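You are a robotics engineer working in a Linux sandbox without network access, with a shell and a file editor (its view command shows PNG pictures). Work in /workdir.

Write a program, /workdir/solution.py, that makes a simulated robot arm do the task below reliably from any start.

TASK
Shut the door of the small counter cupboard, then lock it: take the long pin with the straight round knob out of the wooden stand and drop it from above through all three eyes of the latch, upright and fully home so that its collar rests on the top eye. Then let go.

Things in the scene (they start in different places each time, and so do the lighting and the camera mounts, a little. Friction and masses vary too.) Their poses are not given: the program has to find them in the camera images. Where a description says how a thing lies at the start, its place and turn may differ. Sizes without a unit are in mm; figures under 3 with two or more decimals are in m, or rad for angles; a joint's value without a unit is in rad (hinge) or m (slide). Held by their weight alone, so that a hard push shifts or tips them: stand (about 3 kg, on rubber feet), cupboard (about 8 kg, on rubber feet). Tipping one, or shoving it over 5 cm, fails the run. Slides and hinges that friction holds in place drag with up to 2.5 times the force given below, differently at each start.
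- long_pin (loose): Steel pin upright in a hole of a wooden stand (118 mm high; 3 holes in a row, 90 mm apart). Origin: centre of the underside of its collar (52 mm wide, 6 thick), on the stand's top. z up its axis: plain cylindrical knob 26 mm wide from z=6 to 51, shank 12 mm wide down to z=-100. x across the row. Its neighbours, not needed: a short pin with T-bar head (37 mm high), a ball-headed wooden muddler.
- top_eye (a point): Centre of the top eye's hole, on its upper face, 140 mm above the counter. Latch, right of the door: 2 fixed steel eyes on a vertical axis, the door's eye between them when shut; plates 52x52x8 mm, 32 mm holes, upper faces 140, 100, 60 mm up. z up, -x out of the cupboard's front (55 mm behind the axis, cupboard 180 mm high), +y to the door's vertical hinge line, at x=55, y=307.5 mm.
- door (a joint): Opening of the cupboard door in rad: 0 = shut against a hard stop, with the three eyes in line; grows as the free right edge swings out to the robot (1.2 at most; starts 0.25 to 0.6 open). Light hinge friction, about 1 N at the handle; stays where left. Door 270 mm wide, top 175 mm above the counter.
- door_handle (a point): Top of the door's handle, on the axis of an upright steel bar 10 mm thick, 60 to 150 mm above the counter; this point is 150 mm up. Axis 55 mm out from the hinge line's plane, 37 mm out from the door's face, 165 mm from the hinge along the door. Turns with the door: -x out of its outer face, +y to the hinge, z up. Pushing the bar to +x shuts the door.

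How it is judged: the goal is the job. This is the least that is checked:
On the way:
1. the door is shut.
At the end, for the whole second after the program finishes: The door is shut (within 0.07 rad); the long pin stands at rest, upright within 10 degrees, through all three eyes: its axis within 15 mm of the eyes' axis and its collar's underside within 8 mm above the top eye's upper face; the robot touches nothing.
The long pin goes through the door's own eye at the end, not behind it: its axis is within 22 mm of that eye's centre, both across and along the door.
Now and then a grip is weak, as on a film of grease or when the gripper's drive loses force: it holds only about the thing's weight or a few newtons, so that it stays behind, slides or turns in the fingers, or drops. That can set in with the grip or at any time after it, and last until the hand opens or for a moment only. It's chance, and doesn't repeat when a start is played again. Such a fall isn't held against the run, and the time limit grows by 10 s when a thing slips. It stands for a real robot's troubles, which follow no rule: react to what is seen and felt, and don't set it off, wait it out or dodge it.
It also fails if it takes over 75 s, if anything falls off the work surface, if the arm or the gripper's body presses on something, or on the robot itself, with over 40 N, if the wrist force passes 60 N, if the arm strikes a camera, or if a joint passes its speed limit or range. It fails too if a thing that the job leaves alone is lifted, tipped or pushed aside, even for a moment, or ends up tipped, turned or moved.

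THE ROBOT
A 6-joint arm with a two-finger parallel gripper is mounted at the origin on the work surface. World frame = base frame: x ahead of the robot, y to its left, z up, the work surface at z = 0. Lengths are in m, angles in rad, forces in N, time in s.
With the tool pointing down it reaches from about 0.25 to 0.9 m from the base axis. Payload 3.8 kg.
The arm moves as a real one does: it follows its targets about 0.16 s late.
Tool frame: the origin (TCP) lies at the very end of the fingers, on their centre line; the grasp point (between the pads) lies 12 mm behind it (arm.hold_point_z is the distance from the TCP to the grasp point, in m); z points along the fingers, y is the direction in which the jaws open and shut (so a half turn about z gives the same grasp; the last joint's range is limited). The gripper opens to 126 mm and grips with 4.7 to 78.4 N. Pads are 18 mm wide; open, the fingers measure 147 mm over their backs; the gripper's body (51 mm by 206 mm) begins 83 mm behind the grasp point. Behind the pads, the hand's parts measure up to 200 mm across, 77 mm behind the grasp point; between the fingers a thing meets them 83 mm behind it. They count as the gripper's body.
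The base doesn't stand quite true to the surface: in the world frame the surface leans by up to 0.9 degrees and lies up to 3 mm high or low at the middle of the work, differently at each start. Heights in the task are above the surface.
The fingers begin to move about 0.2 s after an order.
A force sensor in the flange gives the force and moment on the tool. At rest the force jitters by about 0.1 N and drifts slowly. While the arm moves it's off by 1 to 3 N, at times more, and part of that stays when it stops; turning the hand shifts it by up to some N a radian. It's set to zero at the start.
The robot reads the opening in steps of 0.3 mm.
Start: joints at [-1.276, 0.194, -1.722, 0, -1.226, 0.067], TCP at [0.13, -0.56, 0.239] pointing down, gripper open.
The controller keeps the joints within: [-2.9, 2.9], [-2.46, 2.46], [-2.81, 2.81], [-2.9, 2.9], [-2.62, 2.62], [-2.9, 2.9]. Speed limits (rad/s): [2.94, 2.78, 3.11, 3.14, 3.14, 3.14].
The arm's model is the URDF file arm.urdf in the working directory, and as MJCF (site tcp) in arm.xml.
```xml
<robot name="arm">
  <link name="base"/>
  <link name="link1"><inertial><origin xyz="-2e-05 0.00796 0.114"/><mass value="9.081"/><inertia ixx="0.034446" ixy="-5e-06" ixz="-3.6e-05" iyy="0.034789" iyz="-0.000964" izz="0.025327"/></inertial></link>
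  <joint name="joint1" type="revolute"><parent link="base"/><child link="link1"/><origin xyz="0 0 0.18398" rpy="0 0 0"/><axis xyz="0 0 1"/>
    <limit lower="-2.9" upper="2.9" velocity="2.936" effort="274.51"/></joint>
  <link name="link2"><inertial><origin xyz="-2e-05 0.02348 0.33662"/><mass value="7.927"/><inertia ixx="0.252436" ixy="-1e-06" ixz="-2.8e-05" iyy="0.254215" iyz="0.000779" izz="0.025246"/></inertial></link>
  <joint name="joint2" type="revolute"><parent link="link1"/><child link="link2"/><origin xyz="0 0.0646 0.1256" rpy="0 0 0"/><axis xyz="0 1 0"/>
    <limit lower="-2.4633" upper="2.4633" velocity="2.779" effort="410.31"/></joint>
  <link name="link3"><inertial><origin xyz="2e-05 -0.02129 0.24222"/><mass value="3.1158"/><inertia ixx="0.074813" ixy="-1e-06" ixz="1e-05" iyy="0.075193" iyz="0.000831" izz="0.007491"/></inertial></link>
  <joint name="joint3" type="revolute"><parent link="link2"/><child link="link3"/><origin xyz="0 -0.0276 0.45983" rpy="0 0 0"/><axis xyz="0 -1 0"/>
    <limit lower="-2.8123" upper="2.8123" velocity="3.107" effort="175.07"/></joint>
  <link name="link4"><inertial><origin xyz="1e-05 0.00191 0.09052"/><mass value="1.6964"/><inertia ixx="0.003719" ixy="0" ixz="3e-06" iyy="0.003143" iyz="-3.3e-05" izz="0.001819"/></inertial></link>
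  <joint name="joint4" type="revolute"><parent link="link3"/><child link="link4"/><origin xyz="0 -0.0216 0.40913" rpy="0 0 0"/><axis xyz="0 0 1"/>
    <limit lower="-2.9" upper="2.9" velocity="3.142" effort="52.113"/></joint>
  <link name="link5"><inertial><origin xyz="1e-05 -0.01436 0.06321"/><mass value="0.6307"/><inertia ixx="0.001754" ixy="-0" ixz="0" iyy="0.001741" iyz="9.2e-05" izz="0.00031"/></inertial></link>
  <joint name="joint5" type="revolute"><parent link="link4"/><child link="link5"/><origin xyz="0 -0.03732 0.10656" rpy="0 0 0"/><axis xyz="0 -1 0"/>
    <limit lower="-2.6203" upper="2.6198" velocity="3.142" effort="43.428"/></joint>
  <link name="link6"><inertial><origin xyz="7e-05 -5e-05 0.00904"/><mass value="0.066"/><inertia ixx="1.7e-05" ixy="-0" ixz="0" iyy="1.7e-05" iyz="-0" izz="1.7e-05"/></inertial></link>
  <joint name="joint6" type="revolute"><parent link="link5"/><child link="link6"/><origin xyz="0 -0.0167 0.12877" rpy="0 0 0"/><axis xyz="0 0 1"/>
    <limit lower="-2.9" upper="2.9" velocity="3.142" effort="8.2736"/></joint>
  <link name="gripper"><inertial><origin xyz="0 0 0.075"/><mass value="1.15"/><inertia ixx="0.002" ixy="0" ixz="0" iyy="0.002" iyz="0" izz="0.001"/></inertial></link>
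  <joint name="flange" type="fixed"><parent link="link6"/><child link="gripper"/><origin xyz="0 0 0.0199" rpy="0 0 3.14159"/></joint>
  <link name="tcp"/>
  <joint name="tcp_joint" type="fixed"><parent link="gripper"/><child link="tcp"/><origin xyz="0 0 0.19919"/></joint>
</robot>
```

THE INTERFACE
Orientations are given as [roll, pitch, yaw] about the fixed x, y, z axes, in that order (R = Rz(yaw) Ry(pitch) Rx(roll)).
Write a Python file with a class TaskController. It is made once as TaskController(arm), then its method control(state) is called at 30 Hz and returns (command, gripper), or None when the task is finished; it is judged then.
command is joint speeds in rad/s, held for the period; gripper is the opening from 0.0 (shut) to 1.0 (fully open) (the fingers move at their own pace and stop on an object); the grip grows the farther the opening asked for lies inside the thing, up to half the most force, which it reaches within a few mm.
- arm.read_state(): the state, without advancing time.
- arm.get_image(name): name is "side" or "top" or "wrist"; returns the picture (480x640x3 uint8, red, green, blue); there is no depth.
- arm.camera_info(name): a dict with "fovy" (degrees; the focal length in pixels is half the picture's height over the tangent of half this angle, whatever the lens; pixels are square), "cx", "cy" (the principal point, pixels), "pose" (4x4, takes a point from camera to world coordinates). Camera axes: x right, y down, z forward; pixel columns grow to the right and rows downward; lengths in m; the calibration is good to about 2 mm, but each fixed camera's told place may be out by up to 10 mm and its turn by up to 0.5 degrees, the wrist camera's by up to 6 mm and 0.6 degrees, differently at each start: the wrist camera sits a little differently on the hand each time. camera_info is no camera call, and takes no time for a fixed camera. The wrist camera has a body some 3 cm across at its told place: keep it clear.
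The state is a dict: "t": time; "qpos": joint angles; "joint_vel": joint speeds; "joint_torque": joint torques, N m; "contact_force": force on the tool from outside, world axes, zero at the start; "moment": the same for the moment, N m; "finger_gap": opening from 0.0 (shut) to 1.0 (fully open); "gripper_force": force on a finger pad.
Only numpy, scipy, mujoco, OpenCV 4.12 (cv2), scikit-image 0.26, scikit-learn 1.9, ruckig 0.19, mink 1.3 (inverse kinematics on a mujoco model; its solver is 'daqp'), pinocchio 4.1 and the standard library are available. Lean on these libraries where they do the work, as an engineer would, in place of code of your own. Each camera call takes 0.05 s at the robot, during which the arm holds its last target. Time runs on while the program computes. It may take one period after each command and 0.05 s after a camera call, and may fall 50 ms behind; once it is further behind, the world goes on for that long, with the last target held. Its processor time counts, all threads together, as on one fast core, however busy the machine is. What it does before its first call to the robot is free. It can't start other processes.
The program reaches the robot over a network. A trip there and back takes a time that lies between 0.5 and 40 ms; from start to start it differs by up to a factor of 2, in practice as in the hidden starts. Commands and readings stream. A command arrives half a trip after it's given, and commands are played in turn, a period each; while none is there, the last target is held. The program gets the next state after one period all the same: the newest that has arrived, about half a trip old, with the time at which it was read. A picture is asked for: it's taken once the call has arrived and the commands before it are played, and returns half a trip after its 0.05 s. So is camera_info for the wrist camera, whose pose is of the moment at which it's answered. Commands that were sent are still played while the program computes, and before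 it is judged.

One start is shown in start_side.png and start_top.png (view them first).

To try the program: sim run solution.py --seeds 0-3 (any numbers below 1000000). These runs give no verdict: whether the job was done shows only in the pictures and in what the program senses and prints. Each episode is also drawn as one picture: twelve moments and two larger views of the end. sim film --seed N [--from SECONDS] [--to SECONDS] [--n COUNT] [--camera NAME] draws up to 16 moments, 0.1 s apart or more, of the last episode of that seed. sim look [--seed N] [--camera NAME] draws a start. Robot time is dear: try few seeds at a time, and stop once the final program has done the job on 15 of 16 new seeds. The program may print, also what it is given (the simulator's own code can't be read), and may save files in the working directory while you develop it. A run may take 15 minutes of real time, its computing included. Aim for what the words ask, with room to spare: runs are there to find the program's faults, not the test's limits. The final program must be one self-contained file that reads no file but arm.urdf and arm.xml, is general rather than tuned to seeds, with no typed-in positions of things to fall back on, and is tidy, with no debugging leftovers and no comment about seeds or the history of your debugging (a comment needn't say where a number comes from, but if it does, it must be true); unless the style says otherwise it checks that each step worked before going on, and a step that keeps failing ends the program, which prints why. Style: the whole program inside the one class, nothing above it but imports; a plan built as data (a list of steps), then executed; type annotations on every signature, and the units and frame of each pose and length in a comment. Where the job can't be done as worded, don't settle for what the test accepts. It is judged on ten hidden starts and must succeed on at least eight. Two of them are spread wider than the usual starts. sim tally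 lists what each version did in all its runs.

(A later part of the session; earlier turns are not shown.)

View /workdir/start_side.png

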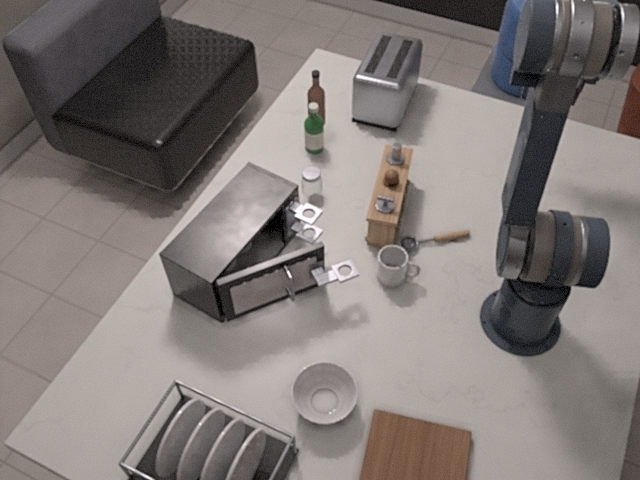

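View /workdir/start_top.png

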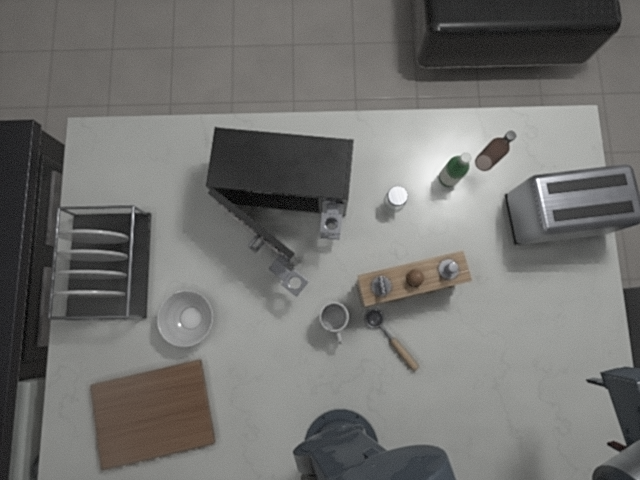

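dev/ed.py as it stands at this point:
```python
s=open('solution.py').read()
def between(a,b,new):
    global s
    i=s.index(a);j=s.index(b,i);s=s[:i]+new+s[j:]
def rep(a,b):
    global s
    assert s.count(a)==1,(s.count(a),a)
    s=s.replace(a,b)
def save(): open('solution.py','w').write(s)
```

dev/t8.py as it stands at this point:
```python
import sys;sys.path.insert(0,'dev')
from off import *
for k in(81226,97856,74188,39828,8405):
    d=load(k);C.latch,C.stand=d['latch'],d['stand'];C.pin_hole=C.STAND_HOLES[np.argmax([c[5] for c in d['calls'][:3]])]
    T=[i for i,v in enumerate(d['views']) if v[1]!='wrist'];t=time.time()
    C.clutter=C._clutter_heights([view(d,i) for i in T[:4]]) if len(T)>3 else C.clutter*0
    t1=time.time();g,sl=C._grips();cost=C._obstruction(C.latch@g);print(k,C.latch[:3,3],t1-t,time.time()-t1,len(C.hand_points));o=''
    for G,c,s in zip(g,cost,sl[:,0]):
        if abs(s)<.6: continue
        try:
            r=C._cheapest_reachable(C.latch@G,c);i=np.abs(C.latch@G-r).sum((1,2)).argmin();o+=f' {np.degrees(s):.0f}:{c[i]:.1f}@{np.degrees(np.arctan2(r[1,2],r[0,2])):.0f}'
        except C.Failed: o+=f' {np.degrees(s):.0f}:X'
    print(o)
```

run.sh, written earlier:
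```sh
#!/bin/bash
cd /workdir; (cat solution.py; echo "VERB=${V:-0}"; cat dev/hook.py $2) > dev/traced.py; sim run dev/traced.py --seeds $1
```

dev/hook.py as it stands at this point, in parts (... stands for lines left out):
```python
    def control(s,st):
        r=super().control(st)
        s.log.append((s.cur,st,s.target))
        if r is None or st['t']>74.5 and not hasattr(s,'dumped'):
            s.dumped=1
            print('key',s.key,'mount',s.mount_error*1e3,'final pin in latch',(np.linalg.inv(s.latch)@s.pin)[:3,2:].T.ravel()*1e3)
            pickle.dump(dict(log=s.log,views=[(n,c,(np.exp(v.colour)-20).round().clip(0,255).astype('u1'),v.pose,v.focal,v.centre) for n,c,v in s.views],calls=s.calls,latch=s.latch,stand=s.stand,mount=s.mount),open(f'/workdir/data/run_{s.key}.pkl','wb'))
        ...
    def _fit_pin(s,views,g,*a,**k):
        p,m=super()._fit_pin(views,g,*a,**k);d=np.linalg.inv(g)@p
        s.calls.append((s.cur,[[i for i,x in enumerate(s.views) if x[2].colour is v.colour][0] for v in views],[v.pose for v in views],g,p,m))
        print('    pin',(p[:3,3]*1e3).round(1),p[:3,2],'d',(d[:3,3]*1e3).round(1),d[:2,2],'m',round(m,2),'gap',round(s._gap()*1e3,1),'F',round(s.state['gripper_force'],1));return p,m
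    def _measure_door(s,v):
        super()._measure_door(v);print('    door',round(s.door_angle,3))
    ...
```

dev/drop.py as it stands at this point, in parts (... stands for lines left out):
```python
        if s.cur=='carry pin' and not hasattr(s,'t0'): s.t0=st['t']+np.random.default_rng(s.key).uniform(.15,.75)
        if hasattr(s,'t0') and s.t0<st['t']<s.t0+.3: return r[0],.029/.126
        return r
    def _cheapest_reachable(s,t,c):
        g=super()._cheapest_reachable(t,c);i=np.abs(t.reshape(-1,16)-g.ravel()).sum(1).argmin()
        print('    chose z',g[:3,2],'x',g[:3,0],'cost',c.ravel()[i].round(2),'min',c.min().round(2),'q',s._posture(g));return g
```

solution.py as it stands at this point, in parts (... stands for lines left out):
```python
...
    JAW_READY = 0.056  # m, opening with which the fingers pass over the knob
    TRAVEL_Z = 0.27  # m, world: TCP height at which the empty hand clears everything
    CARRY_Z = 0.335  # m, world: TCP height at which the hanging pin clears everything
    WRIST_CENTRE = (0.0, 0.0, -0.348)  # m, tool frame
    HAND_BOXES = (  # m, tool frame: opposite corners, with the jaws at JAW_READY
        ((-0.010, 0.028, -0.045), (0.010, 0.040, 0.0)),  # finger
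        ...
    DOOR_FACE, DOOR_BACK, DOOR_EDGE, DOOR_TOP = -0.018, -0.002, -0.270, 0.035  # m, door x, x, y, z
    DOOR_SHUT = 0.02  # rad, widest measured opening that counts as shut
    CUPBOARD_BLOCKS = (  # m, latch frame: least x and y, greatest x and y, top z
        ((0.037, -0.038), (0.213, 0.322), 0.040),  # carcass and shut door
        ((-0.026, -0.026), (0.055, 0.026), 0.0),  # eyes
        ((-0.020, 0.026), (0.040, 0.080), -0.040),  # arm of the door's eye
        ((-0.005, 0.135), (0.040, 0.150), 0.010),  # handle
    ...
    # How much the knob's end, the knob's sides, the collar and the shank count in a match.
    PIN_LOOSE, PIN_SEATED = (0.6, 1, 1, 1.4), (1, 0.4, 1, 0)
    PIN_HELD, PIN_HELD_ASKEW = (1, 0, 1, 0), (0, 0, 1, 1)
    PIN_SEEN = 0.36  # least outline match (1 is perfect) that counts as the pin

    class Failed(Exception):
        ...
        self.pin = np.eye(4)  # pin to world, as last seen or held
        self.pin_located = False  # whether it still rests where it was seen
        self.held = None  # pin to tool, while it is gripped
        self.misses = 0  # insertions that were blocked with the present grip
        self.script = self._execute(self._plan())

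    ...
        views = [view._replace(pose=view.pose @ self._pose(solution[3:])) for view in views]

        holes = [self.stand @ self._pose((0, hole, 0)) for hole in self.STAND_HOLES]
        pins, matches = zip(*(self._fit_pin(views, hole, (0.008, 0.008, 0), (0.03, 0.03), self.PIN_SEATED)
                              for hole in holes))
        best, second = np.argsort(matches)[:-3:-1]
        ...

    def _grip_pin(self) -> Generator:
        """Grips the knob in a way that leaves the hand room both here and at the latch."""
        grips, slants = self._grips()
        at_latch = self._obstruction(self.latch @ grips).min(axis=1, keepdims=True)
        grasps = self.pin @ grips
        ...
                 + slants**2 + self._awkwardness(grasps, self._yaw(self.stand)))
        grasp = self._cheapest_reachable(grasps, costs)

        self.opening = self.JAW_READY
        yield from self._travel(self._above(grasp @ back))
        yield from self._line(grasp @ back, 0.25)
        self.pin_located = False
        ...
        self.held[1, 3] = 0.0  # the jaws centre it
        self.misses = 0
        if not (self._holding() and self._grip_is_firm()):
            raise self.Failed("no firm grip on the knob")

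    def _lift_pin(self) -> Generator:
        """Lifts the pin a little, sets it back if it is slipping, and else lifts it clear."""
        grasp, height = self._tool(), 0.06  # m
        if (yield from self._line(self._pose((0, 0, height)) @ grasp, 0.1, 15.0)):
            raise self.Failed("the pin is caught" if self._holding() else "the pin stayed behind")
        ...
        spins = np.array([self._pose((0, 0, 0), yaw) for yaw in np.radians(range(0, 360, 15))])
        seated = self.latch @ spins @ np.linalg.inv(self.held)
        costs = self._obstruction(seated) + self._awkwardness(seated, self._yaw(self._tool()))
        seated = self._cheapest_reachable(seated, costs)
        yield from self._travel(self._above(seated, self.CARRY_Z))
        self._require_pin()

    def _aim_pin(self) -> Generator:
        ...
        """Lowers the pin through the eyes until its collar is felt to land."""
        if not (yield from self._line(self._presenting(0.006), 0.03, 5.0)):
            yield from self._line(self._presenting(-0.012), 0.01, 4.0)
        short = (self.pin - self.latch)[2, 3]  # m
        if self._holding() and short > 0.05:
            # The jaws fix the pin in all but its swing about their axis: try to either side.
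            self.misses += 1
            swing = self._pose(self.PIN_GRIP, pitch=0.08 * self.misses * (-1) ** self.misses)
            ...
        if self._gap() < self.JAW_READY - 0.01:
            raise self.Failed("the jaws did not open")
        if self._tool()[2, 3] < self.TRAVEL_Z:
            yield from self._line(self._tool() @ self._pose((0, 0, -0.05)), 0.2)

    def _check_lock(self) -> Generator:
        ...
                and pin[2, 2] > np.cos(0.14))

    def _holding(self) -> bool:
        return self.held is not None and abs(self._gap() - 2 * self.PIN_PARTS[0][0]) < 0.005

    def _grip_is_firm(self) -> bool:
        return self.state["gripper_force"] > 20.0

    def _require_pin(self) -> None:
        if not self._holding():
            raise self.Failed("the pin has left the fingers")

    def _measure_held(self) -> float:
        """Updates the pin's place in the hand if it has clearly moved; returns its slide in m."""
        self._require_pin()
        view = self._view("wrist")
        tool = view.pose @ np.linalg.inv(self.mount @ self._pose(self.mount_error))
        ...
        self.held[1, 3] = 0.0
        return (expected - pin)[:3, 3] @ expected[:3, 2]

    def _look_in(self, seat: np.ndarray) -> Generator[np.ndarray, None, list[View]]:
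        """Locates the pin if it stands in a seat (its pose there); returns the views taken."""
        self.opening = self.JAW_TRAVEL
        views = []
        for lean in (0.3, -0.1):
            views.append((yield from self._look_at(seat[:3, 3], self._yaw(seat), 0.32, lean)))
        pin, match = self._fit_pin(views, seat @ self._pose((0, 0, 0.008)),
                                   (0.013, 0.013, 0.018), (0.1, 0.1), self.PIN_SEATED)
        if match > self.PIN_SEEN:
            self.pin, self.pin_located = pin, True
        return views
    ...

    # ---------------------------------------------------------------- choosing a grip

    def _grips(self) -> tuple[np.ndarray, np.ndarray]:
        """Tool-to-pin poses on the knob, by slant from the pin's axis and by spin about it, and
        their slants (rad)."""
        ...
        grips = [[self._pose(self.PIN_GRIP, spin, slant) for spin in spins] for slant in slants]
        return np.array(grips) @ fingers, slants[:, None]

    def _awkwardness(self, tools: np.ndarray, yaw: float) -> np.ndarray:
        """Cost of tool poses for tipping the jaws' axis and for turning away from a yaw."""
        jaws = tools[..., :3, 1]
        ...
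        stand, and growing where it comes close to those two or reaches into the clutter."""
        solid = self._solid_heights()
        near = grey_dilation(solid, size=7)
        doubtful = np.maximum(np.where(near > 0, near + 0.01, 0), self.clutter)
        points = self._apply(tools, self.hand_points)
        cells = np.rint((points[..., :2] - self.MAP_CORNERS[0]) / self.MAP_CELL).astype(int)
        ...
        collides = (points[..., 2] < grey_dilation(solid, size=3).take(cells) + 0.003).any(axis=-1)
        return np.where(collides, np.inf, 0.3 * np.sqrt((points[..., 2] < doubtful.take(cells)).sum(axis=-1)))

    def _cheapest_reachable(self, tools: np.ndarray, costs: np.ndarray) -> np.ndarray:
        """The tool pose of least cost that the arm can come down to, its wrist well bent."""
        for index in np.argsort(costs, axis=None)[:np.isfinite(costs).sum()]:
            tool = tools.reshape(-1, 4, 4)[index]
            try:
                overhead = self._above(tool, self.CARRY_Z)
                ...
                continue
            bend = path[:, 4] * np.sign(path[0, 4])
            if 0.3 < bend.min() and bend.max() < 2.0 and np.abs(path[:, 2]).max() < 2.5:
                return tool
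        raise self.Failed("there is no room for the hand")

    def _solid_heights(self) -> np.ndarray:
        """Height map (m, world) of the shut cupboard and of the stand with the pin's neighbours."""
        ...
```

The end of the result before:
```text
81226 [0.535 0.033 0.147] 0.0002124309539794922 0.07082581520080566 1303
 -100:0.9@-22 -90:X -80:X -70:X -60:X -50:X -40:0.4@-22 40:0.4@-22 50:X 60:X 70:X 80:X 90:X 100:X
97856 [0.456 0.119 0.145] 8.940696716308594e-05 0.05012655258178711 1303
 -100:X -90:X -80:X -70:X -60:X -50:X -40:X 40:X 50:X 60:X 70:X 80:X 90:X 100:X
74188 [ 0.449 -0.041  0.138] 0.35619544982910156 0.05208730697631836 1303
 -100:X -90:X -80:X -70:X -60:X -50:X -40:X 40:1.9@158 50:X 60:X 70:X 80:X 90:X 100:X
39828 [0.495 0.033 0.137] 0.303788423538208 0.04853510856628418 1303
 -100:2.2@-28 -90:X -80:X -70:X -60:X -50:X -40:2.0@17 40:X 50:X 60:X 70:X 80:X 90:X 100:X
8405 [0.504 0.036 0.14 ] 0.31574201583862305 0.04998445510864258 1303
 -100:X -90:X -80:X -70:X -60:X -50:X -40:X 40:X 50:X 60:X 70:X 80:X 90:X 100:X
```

```bash
cd /workdir; python - <<'E'
import sys;sys.path.insert(0,'dev')
from ed import *
rep("        ((0.037, -0.038), (0.213, 0.322), 0.040),  # carcass and shut door\n","        ((0.055, -0.038), (0.213, 0.322), 0.040),  # carcass\n        ((0.037, 0.037), (0.055, 0.310), 0.035),  # shut door\n")
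save()
E
cat >> dev/t8.py <<'E'
    for j in (2,15,18):
        o=[]
        for G,c in zip(g[j],cost[j]):
            r=C.latch@G;h=round(np.degrees(np.arctan2(r[1,2],r[0,2])))
            if not np.isfinite(c): continue
            try: q=C._joint_path(C._posture(C._above(r,.335)),np.linspace(C._above(r,.335),r,5)[1:]);o.append(f'{h}:{c:.1f} q3 {q[-1,2]:.2f} q5 {q[0,4]:.1f},{q[-1,4]:.1f}')
            except C.Failed as e:o.append(f'{h}:{str(e)[-12:]}')
        print('    ',round(np.degrees(sl[j,0])),' | '.join(o))
E
python dev/t8.py
```

```text
81226 [0.535 0.033 0.147] 0.0002200603485107422 0.07360386848449707 1303
 -100:0.8@-22 -90:0.5@53 -80:0.0@38 -70:0.0@38 -60:0.0@23 -50:0.0@23 -40:0.0@23 40:0.0@23 50:0.0@23 60:0.0@23 70:0.0@38 80:0.0@38 90:0.0@38 100:0.9@-37
     -80 -7:0.0 q3 -2.61 q5 0.7,1.2 | 8:0.0 q3 -2.71 q5 0.5,1.3 | 23:0.0 q3 -2.69 q5 0.9,1.3 | 38:0.0 q3 -2.36 q5 -1.2,-1.3 | 53:0.4 q3 -2.17 q5 -1.4,-1.4 | 68:0.7 q3 -1.98 q5 -1.6,-1.5 | -37:out of reach | -22:out of reach
     50 -52:0.5 q3 -2.28 q5 -1.2,-1.0 | -37:0.4 q3 -2.43 q5 -1.0,-0.8 | -22:0.3 q3 -2.56 q5 -0.7,-0.5 | -7:0.0 q3 -2.61 q5 -0.5,-0.2 | 8:urn that far | 23:0.0 q3 -2.39 q5 -0.6,-0.5 | 38:0.0 q3 -2.29 q5 -0.9,-0.8 | 53:0.3 q3 -2.16 q5 -1.2,-1.0 | 68:0.7 q3 -2.01 q5 -1.4,-1.2
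     80 -37:0.5 q3 -2.48 q5 -1.3,-1.3 | -22:0.3 q3 -2.64 q5 -1.0,-1.3 | -7:out of reach | 8:urn that far | 23:out of reach | 38:0.0 q3 -2.36 q5 -1.2,-1.3 | 53:0.4 q3 -2.17 q5 -1.4,-1.4 | 68:0.9 q3 -1.98 q5 -1.6,-1.5
97856 [0.456 0.119 0.145] 7.05718994140625e-05 0.06354808807373047 1303
 -100:0.9@-21 -90:0.7@69 -80:0.0@54 -70:0.0@54 -60:0.0@54 -50:0.0@39 -40:0.0@39 40:0.0@39 50:0.0@39 60:0.0@54 70:0.0@54 80:0.0@54 90:0.0@54 100:0.8@54
     -80 9: to the base | 24: to the base | 39:out of reach | 54:0.0 q3 -2.40 q5 -1.4,-1.4 | 69:0.4 q3 -2.21 q5 -1.6,-1.5 | -21:out of reach | -6: to the base
     50 -36:0.5 q3 -2.46 q5 -1.2,-1.0 | -21:0.5 q3 -2.61 q5 -1.0,-0.8 | -6:0.3 q3 -2.72 q5 -0.8,-0.5 | 9:out of reach | 24:urn that far | 39:0.0 q3 -2.49 q5 -0.8,-0.6 | 54:0.3 q3 -2.37 q5 -1.1,-0.9 | 69:0.3 q3 -2.23 q5 -1.3,-1.1 | 84:0.6 q3 -2.09 q5 -1.5,-1.2
     80 -21:0.5 q3 -2.66 q5 -1.3,-1.4 | -6: to the base | 9: to the base | 24: to the base | 39:0.0 q3 -2.58 q5 -1.2,-1.3 | 54:0.0 q3 -2.40 q5 -1.4,-1.4 | 69:0.4 q3 -2.21 q5 -1.6,-1.5
74188 [ 0.449 -0.041  0.138] 0.32795119285583496 0.04699230194091797 1303
 -100:X -90:1.9@53 -80:1.6@38 -70:1.5@38 -60:1.5@38 -50:1.6@38 -40:1.6@23 40:1.6@23 50:1.6@38 60:1.5@38 70:1.5@38 80:1.8@38 90:2.4@38 100:3.4@38
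     -80 -7: to the base | 8: to the base | 23:out of reach | 38:1.6 q3 -2.38 q5 -1.5,-1.4 | 53:1.7 q3 -2.19 q5 -1.6,-1.5 | -52:out of reach | -37:out of reach | -22: to the base
     50 -52:2.1 q3 -2.54 q5 -1.2,-0.9 | -37:1.9 q3 -2.68 q5 -1.0,-0.7 | -22:out of reach | -7: to the base | 8:1.7 q3 -2.60 q5 -0.6,-0.4 | 23:1.6 q3 -2.50 q5 -1.0,-0.7 | 38:1.6 q3 -2.38 q5 -1.2,-1.0 | 53:1.6 q3 -2.24 q5 -1.4,-1.1 | 68:1.8 q3 -2.09 q5 -1.5,-1.3
     80 -52:2.3 q3 -2.55 q5 -1.5,-1.4 | -37:out of reach | -22: to the base | -7: to the base | 8: to the base | 23:1.5 q3 -2.56 q5 -1.3,-1.4 | 38:1.8 q3 -2.38 q5 -1.5,-1.4 | 53:1.8 q3 -2.19 q5 -1.6,-1.5
39828 [0.495 0.033 0.137] 0.3105733394622803 0.051813602447509766 1303
 -100:2.2@-28 -90:2.5@62 -80:1.9@47 -70:1.9@47 -60:1.8@32 -50:1.9@32 -40:2.0@32 40:2.0@32 50:1.9@32 60:1.9@47 70:1.9@47 80:2.1@47 90:2.5@62 100:4.0@47
     -80 2: to the base | 17: to the base | 32:out of reach | 47:1.9 q3 -2.31 q5 -1.4,-1.4 | 62:2.4 q3 -2.12 q5 -1.6,-1.5 | -28:out of reach | -13:out of reach
     50 -43:2.2 q3 -2.46 q5 -1.1,-0.9 | -28:2.2 q3 -2.60 q5 -0.9,-0.7 | -13:2.1 q3 -2.70 q5 -0.6,-0.4 | 2:out of reach | 17:2.0 q3 -2.51 q5 -0.6,-0.4 | 32:1.9 q3 -2.42 q5 -0.9,-0.7 | 47:2.1 q3 -2.30 q5 -1.1,-0.9 | 62:2.2 q3 -2.15 q5 -1.3,-1.1 | 77:2.2 q3 -2.01 q5 -1.5,-1.3
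     80 -28:2.1 q3 -2.65 q5 -1.2,-1.4 | -13:out of reach | 2: to the base | 17: to the base | 32:2.8 q3 -2.49 q5 -1.2,-1.3 | 47:2.1 q3 -2.31 q5 -1.4,-1.4 | 62:2.4 q3 -2.12 q5 -1.6,-1.5
8405 [0.504 0.036 0.14 ] 0.29820775985717773 0.05495285987854004 1303
 -100:2.6@-36 -90:X -80:X -70:2.4@-51 -60:1.5@39 -50:1.4@24 -40:1.3@24 40:1.3@24 50:1.9@69 60:2.3@-51 70:2.4@-51 80:X 90:X 100:X
     -80 -36:out of reach | -21:out of reach
     50 -51:2.1 q3 -2.35 q5 -1.2,-1.0 | -36:1.9 q3 -2.50 q5 -1.0,-0.8 | -21:1.8 q3 -2.63 q5 -0.8,-0.6 | -6:1.8 q3 -2.67 q5 -0.5,-0.2 | 9:urn that far | 69:1.9 q3 -2.07 q5 -1.4,-1.2
     80 -36:2.4 q3 -2.54 q5 -1.3,-1.4 | -21:3.2 q3 -2.70 q5 -1.0,-1.4
```

```bash
cd /workdir; python - <<'E'
import sys;sys.path.insert(0,'dev')
from ed import *
rep("(0.008, 0.008, 0), (0.03, 0.03), self.PIN_SEATED)","(0.008, 0.008, 0.002), (0, 0), self.PIN_SEATED)")
rep("""        self.misses = 0  # ins""","""        self.held_bias = np.eye(4)  # gripped pin as the wrist camera sees it, to gripped pin
        self.misses = 0  # ins""")
between("        grips, slants = self._grips()","        self.opening = self.JAW_READY\n        yield from self._travel","        grasp, back = self._choose_grasp(), self._pose(self.STAND_OFF)\n")
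rep("    WRIST_CENTRE =","    STAND_OFF = (0.0, 0.0, -0.05)  # m, tool frame: from a grip to where the fingers are clear\n    WRIST_CENTRE =")
rep("self._tool() @ self._pose((0, 0, -0.05)), 0.2)","self._tool() @ self._pose(self.STAND_OFF), 0.2)")
rep("""            raise self.Failed("no firm grip on the knob")
""","""            raise self.Failed("no firm grip on the knob")
        view, pin, parts = self._view_held()
        seen, _ = self._fit_pin([view], pin, (0.006, 0.004, 0.005), (0, 0), parts)
        self.held_bias = np.linalg.inv(pin) @ seen
""")
rep("        seated = self._cheapest_reachable(seated, costs)\n        yield from self._travel(self._above(seated, self.CARRY_Z))\n","""        best, cost = self._cheapest_reachable(seated, costs)
        if np.isinf(cost):
            raise self.Failed("there is no room for the hand at the latch")
        yield from self._travel(self._above(best, self.CARRY_Z))
""")
rep("""        short = (self.pin - self.latch)[2, 3]  # m
        if self._holding() and short > 0.05:
""","""        if not self._holding():
            return  # the last step checks where it went
        self._measure_held()
        short = (self._tool() @ self.held - self.latch)[2, 3]  # m
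        if short > 0.012:
""")
rep("        return self.held is not None and abs(self._gap() - 2 * self.PIN_PARTS[0][0]) < 0.005\n","        return self.held is not None and abs(self._gap() - 2 * self.PIN_PARTS[0, 0]) < 0.0025\n")
between("    def _measure_held","    def _look_in",'''    def _presenting(self, height: float) -> np.ndarray:
        """Tool pose, turned as now, with the held pin upright at a height (m) over the top eye."""
        pin = self._spun(self.latch @ self._pose((0, 0, height)), (self._tool() @ self.held)[:3, 1])
        return pin @ np.linalg.inv(self.held)

    def _view_held(self) -> tuple[View, np.ndarray, Sequence[float]]:
        """Wrist view without the fingers' edges, the pose at which the held pin should be, and
        which of its parts show from there."""
        view = self._view("wrist")
        tool = view.pose @ np.linalg.inv(self.mount @ self._pose(self.mount_error))
        for side in (1, -1):
            finger = list(product((-0.011, 0.011), (0.009 * side, 0.029 * side), (-0.046, 0.002)))
            corners = self._project(view, self._apply(tool, finger)).astype(np.int32)
            cv2.fillConvexPoly(view.edges, cv2.convexHull(corners), (0, 0))
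        shank_shows = self.held[0, 2] < -0.4
        return view, tool @ self.held, self.PIN_HELD_ASKEW if shank_shows else self.PIN_HELD

    def _measure_held(self) -> float:
        """Updates the pin's place in the hand if it has clearly moved; returns its slide in m."""
        self._require_pin()
        view, pin, parts = self._view_held()
        expected = pin @ self.held_bias
        _, unmoved = self._fit_pin([view], expected, (0.001, 0.001, 0.002), (0, 0.025), parts)
        seen, moved = self._fit_pin([view], expected @ self._pose((0, 0, -0.012)),
                                    (0.003, 0.001, 0.022), (0, 0.3), parts)
        if moved < max(1.3 * unmoved, 0.2):
            return 0.0
        change = np.linalg.inv(expected) @ seen
        self.held = self.held @ change
        return -change[2, 3]

''')
between("        pin, match = self._fit_pin(views, seat @","        if match > self.PIN_SEEN","        pin, match = self._fit_pin(views, seat, (0.012, 0.012, 0.008), (0, 0), self.PIN_SEATED)\n")
rep("PIN_SEEN = 0.36","PIN_SEEN = 0.3")
between("    def _grips(","    def _awkwardness",'''    def _choose_grasp(self) -> np.ndarray:
        """Tool pose on the knob, as nearly along the pin as there is room for."""
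        spins = np.array([self._pose((0, 0, 0), yaw) for yaw in np.radians(range(0, 360, 15))])
        slants = np.radians(range(-100, 101, 10))  # positive: the camera faces the shank
        fingers = self._down((0, 0, -self.arm.hold_point_z), 0.0)
        grips = np.array([spins @ self._pose(self.PIN_GRIP, pitch=slant) @ fingers
                          for slant in slants])  # tool to pin
        grasps, seated = self._spun(self.pin, np.cross(self.pin[:3, 2], (0.05, 0, 1))) @ grips, self.latch @ grips
        seated_costs = self._obstruction(seated)
        costs = (self._obstruction(grasps) + self._obstruction(grasps @ self._pose(self.STAND_OFF))
                 + self._awkwardness(grasps, self._yaw(self.stand))
                 + (slants**2 + 0.4 * (slants < 0))[:, None])
        bounds = costs.min(axis=1) + seated_costs.min(axis=1)
        best, least = None, np.inf
        for slant in np.argsort(bounds):
            if bounds[slant] < least - 0.1:
                grasp, cost = self._cheapest_reachable(grasps[slant], costs[slant])
                cost += self._cheapest_reachable(seated[slant], seated_costs[slant])[1]
                if cost < least:
                    best, least = grasp, cost
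        if best is None:
            raise self.Failed("there is no room for the hand at the knob")
        return best

''')
rep("np.maximum(np.where(near > 0, near + 0.01, 0), self.clutter)","np.where(near > 0, near + 0.01, self.clutter)")
rep("costs: np.ndarray) -> np.ndarray:\n        \"\"\"The tool pose of least cost that the arm can come down to, its wrist well bent.\"\"\"","costs: np.ndarray) -> tuple[np.ndarray | None, float]:\n        \"\"\"The cheapest tool pose that the arm can come down to with a bent wrist, and its cost.\"\"\"")
rep("np.argsort(costs, axis=None)","np.argsort(costs)")
rep("tools.reshape(-1, 4, 4)[index]","tools[index]")
rep("""< 2.5:
                return tool
        raise self.Failed("there is no room for the hand")""","""< 2.6:
                return tool, costs[index]
        return None, np.inf""")
save()
s=open('dev/hook.py').read()
s=s.replace("st['t']>74.5 and not hasattr(s,'dumped')","st['t']>getattr(s,'dumped',73)").replace("s.dumped=1","s.dumped=st['t']+10").replace("        print('    pin'","        if VERB or views[0].focal<400 and s.cur!='measure stand': print('    pin'").replace(",1));return p,m",",1))\n        elif s.cur=='measure stand': print('   ',round(m,2),end='')\n        return p,m")
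s+='''    def _choose_grasp(s):
        g=super()._choose_grasp();print('    grasp z',g[:3,2],'x',g[:3,0],'q',s._posture(g));return g
'''
open('dev/hook.py','w').write(s)
s=open('dev/drop.py').read();open('dev/drop.py','w').write(s[:s.index("    def _cheapest")].replace('.029','.030'))
E
dev/run.sh 6-13
```

```text
seed 6: ran (38.27 s, 1.93 s of it while the program computed)
  peaks (forces smoothed over 0.04 s; joint_speed as a share of its limit): {'wrist_N': 10.14, 'joint_speed': 0.7}
  printed:
    [0.0] survey
    [0.0] measure stand
        0.3    0.53    0.12[6.2] measure latch
        door 0.608
    [10.3] shut door
        contact [28.729 82.798 15.937]
        door -0.004
    [18.6] grip pin
        grasp z [-0.  0. -1.] x [-0. -1.  0.] q [-0.575  0.283 -1.834  0.    -1.024  0.996]
        pin [ 455.8 -343.4  122.2] [-0.  0.  1.] d [-1.6  1.8  2.7] [0. 0.] m 0.31 gap 25.3 F 39.1
    [23.1] lift pin
        pin [ 456.  -343.6  180.6] [-0.     0.025  1.   ] d [-0.4 -0.4 -1.5] [ 0.025 -0.   ] m 0.26 gap 25.3 F 39.1
        pin [ 456.  -343.6  180.2] [-0.     0.031  1.   ] d [-0.4 -0.5 10.1] [ 0.031 -0.   ] m 0.26 gap 25.3 F 39.1
    [25.4] carry pin
    [26.5] aim pin
        pin [484.7 -69.9 320.8] [-0.002  0.026  1.   ] d [-0.2 -0.5 -2. ] [0.025 0.   ] m 0.28 gap 25.3 F 39.1
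        pin [484.8 -69.8 320.2] [-0.002  0.029  1.   ] d [-0.  -0.5  9.4] [0.029 0.   ] m 0.28 gap 25.3 F 39.1
    [27.8] insert pin
        contact [ 0.857 -0.641 19.647]
        pin [484.5 -69.2 142.8] [-0.001  0.024  1.   ] d [-0.1  0.2 -1.6] [ 0.023 -0.   ] m 0.27 gap 25.3 F 39.2
        pin [484.5 -69.2 142.9] [-0.001  0.023  1.   ] d [-0.1  0.2 10.5] [ 0.023 -0.   ] m 0.27 gap 25.3 F 39.2
    [32.7] check lock
        pin [486.3 -68.1 140.7] [0. 0. 1.] d [ 0.7 -0.7  2. ] [0. 0.] m 0.41 gap 126.0 F 0.0
        door -0.008
    The door is shut and the pin is home.
    key 94316 mount [-0.95  -2.787  2.182] final pin in latch [   0.       0.    1000.       0.665   -0.729    2.008]
seed 7: ran (57.39 s, 2.42 s of it while the program computed)
  peaks (forces smoothed over 0.04 s; joint_speed as a share of its limit): {'wrist_N': 13.19, 'joint_speed': 0.7}
  printed:
    [0.0] survey
    [0.0] measure stand
        0.48    0.24    0.13[6.3] measure latch
        door 0.352
    [10.6] shut door
        contact [28.463 83.146 16.06 ]
        door -0.004
    [17.9] grip pin
        grasp z [-0. -0. -1.] x [ 0.5   -0.866  0.   ] q [-0.485  0.434 -1.643  0.    -1.065  0.562]
        pin [ 553.2 -334.6  112.3] [-0. -0.  1.] d [-0.6 -0.6 -1.1] [0. 0.] m 0.34 gap 25.3 F 39.2
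    [22.7] lift pin
        contact [  70.117 -459.093   29.671]
    24.1 s: 'lift pin' failed: the pin stayed behind
    [24.1] find pin
        pin [ 551.  -333.1  114.9] [0. 0. 1.] d [-1.5  0.1  0. ] [0. 0.] m 0.47 gap 126.0 F 0.0
    [29.0] grip pin
        grasp z [-0. -0. -1.] x [ 0.5   -0.866  0.   ] q [-0.484  0.429 -1.646  0.    -1.066  0.563]
        pin [ 551.8 -332.5  110.9] [0. 0. 1.] d [ 0.1 -0.3 -4. ] [-0. -0.] m 0.34 gap 25.3 F 39.2
    [33.2] lift pin
        pin [ 551.1 -331.4  170.1] [ 0.005 -0.008  1.   ] d [ 1.1 -0.1 -0.8] [-0.01 -0.  ] m 0.29 gap 25.3 F 39.2
        pin [ 551.1 -331.4  170. ] [ 0.005 -0.008  1.   ] d [ 1.1 -0.1 11.1] [-0.01  0.  ] m 0.29 gap 25.3 F 39.2
    [35.4] carry pin
    [36.8] aim pin
        pin [512.  127.7 313.7] [-0.016  0.015  1.   ] d [ 0.2  0.  -1.8] [ 0.022 -0.   ] m 0.25 gap 25.3 F 39.2
        pin [512.  128.2 310.8] [-0.04   0.043  0.998] d [ 0.6 -0.3  7.3] [ 0.059 -0.   ] m 0.26 gap 25.3 F 39.2
    [38.1] insert pin
        contact [ 1.567 -0.316 21.602]
        pin [513.7 127.7 138.6] [-0.013  0.011  1.   ] d [-0.6 -0.2  0.9] [0.016 0.   ] m 0.32 gap 25.3 F 39.2
        pin [513.7 127.6 138.6] [-0.013  0.012  1.   ] d [-0.6 -0.1 12.8] [0.017 0.   ] m 0.32 gap 25.3 F 39.2
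    [42.9] check lock
        pin [513.6 128.9 142.5] [0. 0. 1.] d [1.7 1.7 5.3] [0. 0.] m 0.52 gap 126.0 F 0.0
        door -0.006
    46.7 s: 'check lock' failed: the pin is not home in the latch
    [46.7] grip pin
        grasp z [ 0. -0. -1.] x [1. 0. 0.] q [ 0.319  0.176 -1.915  0.    -1.05   0.319]
        pin [515.1 129.6 141.7] [-0.     0.001  1.   ] d [-1.4 -0.5 -0.7] [0. 0.] m 0.32 gap 25.3 F 39.2
    [50.3] lift pin
        contact [ 2.616  1.974 54.85 ]
    51.6 s: 'lift pin' failed: the pin stayed behind
    [51.6] find pin
        pin [512.4 136.  139.5] [0. 0. 1.] d [0.1 8.8 2.3] [0. 0.] m 0.5 gap 126.0 F 0.0
        door -0.007
    [55.8] check lock
    The door is shut and the pin is home.
    key 51590 mount [ 0.831 -3.367  3.247] final pin in latch [   0.       0.    1000.       0.061    8.773    2.326]
seed 8: ran (54.69 s, 2.27 s of it while the program computed)
  peaks (forces smoothed over 0.04 s; joint_speed as a share of its limit): {'wrist_N': 16.07, 'joint_speed': 0.7}
  printed:
    [0.0] survey
    [0.0] measure stand
        0.52    0.28    0.14[6.2] measure latch
        door 0.558
    [10.3] shut door
        contact [28.579 82.869 15.981]
        door -0.004
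    [18.4] grip pin
        grasp z [ 0. -0. -1.] x [0.5   0.866 0.   ] q [-0.614  0.307 -1.809  0.    -1.026 -1.662]
        pin [ 452.3 -365.1  115.8] [ 0. -0.  1.] d [-1.1 -0.9 -1.4] [ 0. -0.] m 0.33 gap 25.3 F 39.2
    [23.1] lift pin
        pin [ 451.7 -364.5  176.1] [-0.012 -0.021  1.   ] d [-0.2 -0.5  0.3] [0.024 0.   ] m 0.32 gap 25.3 F 39.2
        pin [ 451.7 -364.6  175.9] [-0.012 -0.022  1.   ] d [-0.1 -0.5 12.1] [ 0.025 -0.   ] m 0.32 gap 25.3 F 39.2
    [25.3] carry pin
    [26.7] aim pin
        pin [510.7  83.7 319.6] [-0.016 -0.018  1.   ] d [-0.9 -0.3  1.3] [ 0.022 -0.   ] m 0.32 gap 25.3 F 39.2
        pin [505.2  76.1 291.2] [0.163 0.198 0.967] d [  8.5   0.2 -15. ] [-0.258  0.   ] m 0.27 gap 25.3 F 39.2
    [28.1] insert pin
        contact [ 0.816  0.315 18.998]
        pin [511.8  84.4 138.3] [-0.017 -0.019  1.   ] d [-0.9  0.   1.6] [ 0.023 -0.   ] m 0.28 gap 25.3 F 39.2
        pin [504.3  76.1 112.8] [0.182 0.223 0.958] d [ 10.3  -0.5 -11.8] [-0.29  0.  ] m 0.25 gap 25.3 F 39.2
    [33.1] check lock
        pin [512.1  82.6 140.9] [0. 0. 1.] d [2.  0.7 5.2] [0. 0.] m 0.42 gap 126.0 F 0.0
        door -0.006
    37.0 s: 'check lock' failed: the pin is not home in the latch
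    [37.0] grip pin
        grasp z [ 0. -0. -1.] x [1. 0. 0.] q [ 0.234  0.156 -1.942  0.    -1.043  0.234]
        pin [512.4  83.5 139.3] [-0.002 -0.003  1.   ] d [ 0.7 -0.7 -1.6] [ 0. -0.] m 0.26 gap 25.3 F 39.2
    [40.6] lift pin
        pin [512.6  83.8 197.7] [-0.027 -0.003  1.   ] d [-0.4 -0.4 -1.5] [ 0.025 -0.   ] m 0.26 gap 25.3 F 39.2
        pin [511.8  83.9 196.5] [-0.026 -0.003  1.   ] d [ 0.4 -0.5  9.3] [0.024 0.   ] m 0.26 gap 25.3 F 39.2
    [42.8] carry pin
    [43.2] aim pin
        pin [511.   82.6 317.5] [-0.027 -0.003  1.   ] d [-0.8 -0.4 -0.7] [0.025 0.   ] m 0.3 gap 25.3 F 39.2
        pin [510.9  82.6 316.8] [-0.034 -0.004  0.999] d [-0.8 -0.4 10.6] [ 0.031 -0.   ] m 0.3 gap 25.3 F 39.2
    [44.5] insert pin
        contact [ 0.948  0.551 21.602]
        pin [510.6  83.4 138.2] [-0.019 -0.003  1.   ] d [-0.4 -0.3 -0.9] [ 0.018 -0.   ] m 0.28 gap 25.3 F 39.2
        pin [510.5  83.4 137.8] [-0.02  -0.003  1.   ] d [-0.3 -0.4 10.7] [0.018 0.   ] m 0.28 gap 25.3 F 39.2
    [49.3] check lock
        pin [510.3  82.1 139.7] [0. 0. 1.] d [0.2 0.3 3.9] [0. 0.] m 0.42 gap 126.0 F 0.0
        door -0.006
    The door is shut and the pin is home.
    key 1760 mount [ 0.484 -2.857  0.562] final pin in latch [   0.       0.    1000.       0.204    0.349    3.922]
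seed 9: stopped at 75.00 s: out of time (75.0 s, 2.75 s of it while the program computed)
  peaks (forces smoothed over 0.04 s; joint_speed as a share of its limit): {'wrist_N': 14.12, 'joint_speed': 0.7}
  printed:
    [0.0] survey
    [0.0] measure stand
        0.2    0.16    0.51[6.4] measure latch
        door 0.485
    [10.5] shut door
        contact [29.063 82.657 15.76 ]
        door -0.004
    [18.4] grip pin
        grasp z [-0. -0. -1.] x [ 0.259 -0.966  0.   ] q [-0.09   0.457 -1.604  0.    -1.081  1.219]
        pin [653.9 -96.6 115.3] [-0.  0.  1.] d [ 0.6 -1.8 -1. ] [0. 0.] m 0.24 gap 25.3 F 39.2
    [22.8] lift pin
        pin [653.5 -96.1 173.9] [-0.004  0.016  1.   ] d [ 0.5  0.  -1.3] [ 0.017 -0.   ] m 0.29 gap 25.3 F 39.2
        pin [652.8 -97.5 172.5] [-0.017  0.065  0.998] d [-0.6  1.   9.3] [0.067 0.   ] m 0.34 gap 25.3 F 39.2
    [25.0] carry pin
    [26.0] aim pin
        pin [509.7  36.  316.7] [-0.02   0.016  1.   ] d [ 0.1 -0.2 -2. ] [0.025 0.   ] m 0.28 gap 25.3 F 39.2
        pin [509.3  36.3 313.3] [-0.045  0.036  0.998] d [ 0.5 -0.1  6.6] [0.056 0.   ] m 0.3 gap 25.3 F 39.2
    [27.3] insert pin
        contact [ 0.913 -0.395 12.829]
        pin [509.8  36.5 135.9] [-0.021  0.016  1.   ] d [ 0.2  0.1 -2. ] [ 0.024 -0.   ] m 0.25 gap 25.3 F 39.2
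        pin [510.1  36.4 131.2] [-0.068  0.054  0.996] d [-0.1 -0.   5.3] [0.085 0.   ] m 0.28 gap 25.3 F 39.2
    [32.8] check lock
        pin [508.4  33.2 137.2] [0. 0. 1.] d [-0.2 -1.6 -5.4] [0. 0.] m 0.38 gap 126.0 F 0.0
        door -0.005
    36.7 s: 'check lock' failed: the pin is not home in the latch
    [36.7] grip pin
        grasp z [ 0. -0. -1.] x [1. 0. 0.] q [ 0.141  0.142 -1.966  0.    -1.033  0.141]
        pin [509.1  33.3 139.3] [-0.001  0.002  1.   ] d [-0.2 -0.1  2.2] [-0. -0.] m 0.28 gap 25.3 F 39.2
    [40.4] lift pin
        pin [509.   33.3 198.5] [-0.01   0.002  1.   ] d [-0.2 -0.1 -0.7] [ 0.009 -0.   ] m 0.26 gap 25.3 F 39.2
        pin [508.1  32.8 197.3] [-0.007  0.002  1.   ] d [ 0.7  0.4 10.1] [0.006 0.   ] m 0.26 gap 25.3 F 39.2
    [42.5] carry pin
    [42.9] aim pin
        pin [508.4  33.3 320.4] [-0.007  0.001  1.   ] d [ 0.7 -0.1 -1.6] [0.005 0.   ] m 0.31 gap 25.3 F 39.2
        pin [508.4  33.4 320.2] [-0.009  0.001  1.   ] d [ 0.6 -0.2 10.2] [0.007 0.   ] m 0.31 gap 25.3 F 39.2
    [44.1] insert pin
        contact [ 0.977 -0.153 10.812]
        pin [509.2  35.3 137.6] [-0.009 -0.     1.   ] d [ 0.3 -0.4 -1.5] [ 0.007 -0.   ] m 0.27 gap 25.3 F 39.2
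        pin [509.1  35.3 137.5] [-0.011 -0.001  1.   ] d [ 0.4 -0.4 10.4] [ 0.009 -0.   ] m 0.27 gap 25.3 F 39.2
    [49.9] let go
    [51.3] check lock
        pin [509.3  34.5 137.4] [0. 0. 1.] d [ 0.9 -0.5 -5.2] [0. 0.] m 0.4 gap 126.0 F 0.0
        door -0.002
    54.8 s: 'check lock' failed: the pin is not home in the latch
    [54.8] grip pin
        grasp z [ 0. -0. -1.] x [1. 0. 0.] q [ 0.143  0.144 -1.964  0.    -1.034  0.143]
        pin [509.6  35.2 139.2] [-0. -0.  1.] d [-0.2 -0.7  1.8] [ 0. -0.] m 0.26 gap 25.3 F 39.2
    [58.4] lift pin
        pin [509.3  34.9 199.1] [0.006 0.    1.   ] d [ 0.1  0.2 -0. ] [-0.006  0.   ] m 0.28 gap 25.3 F 39.2
        pin [508.9  34.8 197.2] [-0.015 -0.     1.   ] d [ 0.4  0.3 10.1] [ 0.015 -0.   ] m 0.28 gap 25.3 F 39.2
    [60.5] carry pin
    [60.9] aim pin
        pin [508.6  34.7 319.6] [-0.022 -0.002  1.   ] d [ 0.2  0.2 -1.9] [0.02 0.  ] m 0.32 gap 25.3 F 39.2
        pin [508.5  34.7 319.2] [-0.024 -0.002  1.   ] d [0.3 0.2 9.6] [0.023 0.   ] m 0.32 gap 25.3 F 39.2
    [62.1] insert pin
        contact [ 1.468  0.152 10.907]
        pin [509.   35.9 137.6] [-0.009 -0.001  1.   ] d [ 0.3 -0.2 -1.4] [ 0.008 -0.   ] m 0.26 gap 25.3 F 39.2
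        pin [508.9  35.9 137.3] [-0.011 -0.001  1.   ] d [ 0.4 -0.2 10.3] [0.009 0.   ] m 0.26 gap 25.3 F 39.2
    [67.9] let go
    [69.2] check lock
        pin [509.4  34.7 137.6] [0. 0. 1.] d [ 1.  -0.2 -5. ] [0. 0.] m 0.37 gap 126.0 F 0.0
        door -0.002
    72.8 s: 'check lock' failed: the pin is not home in the latch
    [72.8] grip pin
        grasp z [ 0. -0. -1.] x [1. 0. 0.] q [ 0.144  0.144 -1.964  0.    -1.034  0.144]
    key 7322 mount [-3.067  0.514  2.094] final pin in latch [   0.       0.    1000.       0.964   -0.236   -5.011]
seed 10: ran (38.34 s, 1.88 s of it while the program computed)
  peaks (forces smoothed over 0.04 s; joint_speed as a share of its limit): {'wrist_N': 10.34, 'joint_speed': 0.7}
  printed:
    [0.0] survey
    [0.0] measure stand
        0.57    0.22    0.14[6.3] measure latch
        door 0.42
    [10.4] shut door
        contact [29.205 82.842 15.817]
        door -0.009
    [18.2] grip pin
        grasp z [-0. -0. -1.] x [ 0.5   -0.866  0.   ] q [-0.601  0.319 -1.792  0.    -1.031  0.447]
        pin [ 460.6 -363.7  118.4] [-0.  0.  1.] d [0.3 1.8 0.7] [-0.  0.] m 0.25 gap 25.3 F 39.2
    [22.8] lift pin
        pin [ 460.5 -364.   177.2] [-0.006  0.01   1.   ] d [-0.3  0.2 -1.1] [ 0.012 -0.   ] m 0.22 gap 25.3 F 39.2
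        pin [ 460.6 -362.8  173.8] [-0.012  0.021  1.   ] d [ 0.6 -0.6  7.5] [ 0.024 -0.   ] m 0.23 gap 25.3 F 39.2
    [25.1] carry pin
    [26.4] aim pin
        pin [529.9  55.1 319.4] [-0.024  0.01   1.   ] d [-0.2 -1.  -1.1] [ 0.025 -0.   ] m 0.25 gap 25.3 F 39.2
        pin [528.6  55.2 315.1] [-0.055  0.021  0.998] d [ 1.1 -0.7  6.6] [0.058 0.   ] m 0.26 gap 25.3 F 39.2
    [27.7] insert pin
        contact [ 1.181  0.044 14.699]
        pin [530.1  56.3 140.1] [-0.022  0.007  1.   ] d [ 0.4 -0.1 -1.7] [0.021 0.   ] m 0.23 gap 25.3 F 39.2
        pin [530.2  56.6 137.6] [-0.054  0.019  0.998] d [ 0.4 -0.4  7.8] [ 0.056 -0.   ] m 0.25 gap 25.3 F 39.2
    [33.0] check lock
        pin [529.7  57.5 140. ] [0. 0. 1.] d [-0.7 -0.  -2.8] [0. 0.] m 0.38 gap 126.0 F 0.0
        door -0.01
    The door is shut and the pin is home.
    key 12126 mount [ 4.949 -3.326 -3.648] final pin in latch [   0.       0.    1000.      -0.698   -0.005   -2.784]
seed 11: ran (37.65 s, 1.97 s of it while the program computed)
  peaks (forces smoothed over 0.04 s; joint_speed as a share of its limit): {'wrist_N': 13.26, 'joint_speed': 0.7}
  printed:
    [0.0] survey
    [0.0] measure stand
        0.25    0.14    0.48[6.5] measure latch
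        door 0.297
    [10.6] shut door
        contact [28.362 82.952 15.938]
        door -0.004
    [17.9] grip pin
        grasp z [ 0. -0. -1.] x [0.259 0.966 0.   ] q [-0.201  0.378 -1.717  0.    -1.046 -1.51 ]
        pin [ 596.  -159.1  117. ] [-0.  0.  1.] d [-1.5 -1.5  1.6] [ 0. -0.] m 0.3 gap 25.3 F 39.2
    [22.4] lift pin
        pin [ 595.4 -160.   175.1] [-0.004 -0.014  1.   ] d [ 0.5 -0.2 -2. ] [ 0.015 -0.   ] m 0.3 gap 25.3 F 39.2
        pin [ 594.9 -160.6  171. ] [-0.017 -0.061  0.998] d [ 1.3 -0.5  5.9] [ 0.065 -0.   ] m 0.31 gap 25.3 F 39.2
    [24.6] carry pin
    [25.7] aim pin
        pin [467.3  26.2 319.9] [-0.021 -0.016  1.   ] d [ 0.2 -0.  -1.5] [ 0.024 -0.   ] m 0.31 gap 25.3 F 39.2
        pin [467.1  26.1 318.7] [-0.031 -0.023  0.999] d [ 0.5 -0.   9.3] [ 0.037 -0.   ] m 0.31 gap 25.3 F 39.2
    [27.1] insert pin
        contact [ 1.222  0.284 17.801]
        pin [468.1  26.3 135.7] [-0.022 -0.015  1.   ] d [ 0.3 -0.  -1.4] [0.025 0.   ] m 0.28 gap 25.3 F 39.2
        pin [467.1  25.7 132.8] [-0.034 -0.024  0.999] d [ 1.4 -0.1  7.7] [0.04 0.  ] m 0.29 gap 25.3 F 39.2
    [32.2] check lock
        pin [468.1  24.  135. ] [0. 0. 1.] d [ 1.5 -0.1  0.7] [0. 0.] m 0.47 gap 126.0 F 0.0
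        door -0.001
    The door is shut and the pin is home.
    key 80770 mount [-4.16  -5.29  -3.331] final pin in latch [   0.       0.    1000.       1.543   -0.102    0.71 ]
seed 12: ran (38.18 s, 1.78 s of it while the program computed)
  peaks (forces smoothed over 0.04 s; joint_speed as a share of its limit): {'wrist_N': 12.93, 'joint_speed': 0.7}
  printed:
    [0.0] survey
    [0.0] measure stand
        0.55    0.14    0.19[6.5] measure latch
        door 0.358
    [10.7] shut door
        contact [29.519 82.798 15.836]
        door -0.012
    [18.2] grip pin
        grasp z [-0. -0. -1.] x [ 0.866 -0.5    0.   ] q [-0.378  0.498 -1.534  0.    -1.109  0.145]
        pin [ 618.6 -289.2  124.9] [-0.  0.  1.] d [-0.5  1.8  4.5] [-0. -0.] m 0.28 gap 25.3 F 39.2
    [22.8] lift pin
        pin [ 618.  -289.1  183.7] [-0.011  0.006  1.   ] d [ 0.5  0.3 -1.2] [0.013 0.   ] m 0.26 gap 25.3 F 39.2
        pin [ 619.6 -289.   182.9] [-0.042  0.024  0.999] d [-0.9 -0.7 10. ] [0.048 0.   ] m 0.27 gap 25.3 F 39.2
    [25.0] carry pin
    [26.3] aim pin
        pin [507.8  62.3 323. ] [-0.017  0.005  1.   ] d [ 0.5 -0.7 -1.8] [0.017 0.   ] m 0.31 gap 25.3 F 39.2
        pin [507.3  62.8 321.2] [-0.022  0.006  1.   ] d [ 1.1 -0.9  8.4] [ 0.022 -0.   ] m 0.32 gap 25.3 F 39.2
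    [27.4] insert pin
        contact [ 1.274  0.233 14.255]
        pin [508.2  63.8 141.2] [-0.015  0.004  1.   ] d [ 0.6 -0.6 -1.9] [0.014 0.   ] m 0.29 gap 25.3 F 39.2
        pin [508.   63.8 138.3] [-0.055  0.018  0.998] d [ 0.8 -0.6  7.2] [0.056 0.   ] m 0.3 gap 25.3 F 39.2
    [32.9] check lock
        pin [508.  64. 142.] [0. 0. 1.] d [ 0.2 -0.4  1.2] [0. 0.] m 0.47 gap 126.0 F 0.0
        door -0.008
    The door is shut and the pin is home.
    key 48610 mount [1.406 0.021 3.389] final pin in latch [   0.       0.    1000.       0.166   -0.409    1.201]
seed 13: ran (38.24 s, 1.88 s of it while the program computed)
  peaks (forces smoothed over 0.04 s; joint_speed as a share of its limit): {'wrist_N': 11.06, 'joint_speed': 0.7}
  printed:
    [0.0] survey
    [0.0] measure stand
        outline [ 432.977 -238.016  121.024] 0.413 0.45
        0.27    0.47    0.16[6.5] measure latch
        door 0.278
    [10.6] shut door
        contact [28.221 83.208 16.052]
        door -0.001
    [17.8] grip pin
        grasp z [ 0. -0. -1.] x [0. 1. 0.] q [-0.421  0.141 -2.018  0.    -0.983 -1.992]
        pin [ 435.  -238.6  115.6] [-0. -0.  1.] d [ 1.5 -1.   0.2] [-0.  0.] m 0.32 gap 25.3 F 39.1
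    [22.7] lift pin
        pin [ 435.3 -238.   177.4] [-0.    -0.002  1.   ] d [-0.5  0.5  2. ] [0.002 0.   ] m 0.27 gap 25.3 F 39.1
        pin [ 434.8 -239.1  173.1] [-0.    -0.017  1.   ] d [0.7 0.1 9.6] [0.017 0.   ] m 0.28 gap 25.3 F 39.1
    [24.9] carry pin
    [26.2] aim pin
        pin [503.9 106.1 321.9] [-0.015 -0.012  1.   ] d [-1.1 -0.2  1.9] [0.018 0.   ] m 0.33 gap 25.3 F 39.1
        pin [503.8 106.1 321.4] [-0.019 -0.015  1.   ] d [-1.  -0.3 13.4] [0.023 0.   ] m 0.33 gap 25.3 F 39.1
    [27.6] insert pin
        contact [ 0.736  0.103 16.461]
        pin [504.8 107.2 140. ] [-0.011 -0.008  1.   ] d [-1.2 -0.3  1.9] [0.012 0.   ] m 0.27 gap 25.3 F 39.2
        pin [504.9 107.3 140.5] [-0.009 -0.007  1.   ] d [-1.3 -0.3 14.5] [0.009 0.   ] m 0.27 gap 25.3 F 39.2
    [32.9] check lock
        pin [505.  106.  138.7] [0. 0. 1.] d [ 0.3 -0.2  0.7] [0. 0.] m 0.37 gap 126.0 F 0.0
        door -0.006
    The door is shut and the pin is home.
    key 79719 mount [-4.241 -0.321  3.545] final pin in latch [   0.       0.    1000.       0.274   -0.164    0.719]
seed 6 drawn, picture: /workdir/pics/film_19_6.png
seed 7 drawn, picture: /workdir/pics/film_19_7.png
seed 8 drawn, picture: /workdir/pics/film_19_8.png
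seed 9 drawn, picture: /workdir/pics/film_19_9.png
seed 10 drawn, picture: /workdir/pics/film_19_10.png
seed 11 drawn, picture: /workdir/pics/film_19_11.png
seed 12 drawn, picture: /workdir/pics/film_19_12.png
seed 13 drawn, picture: /workdir/pics/film_19_13.png
8 run
```

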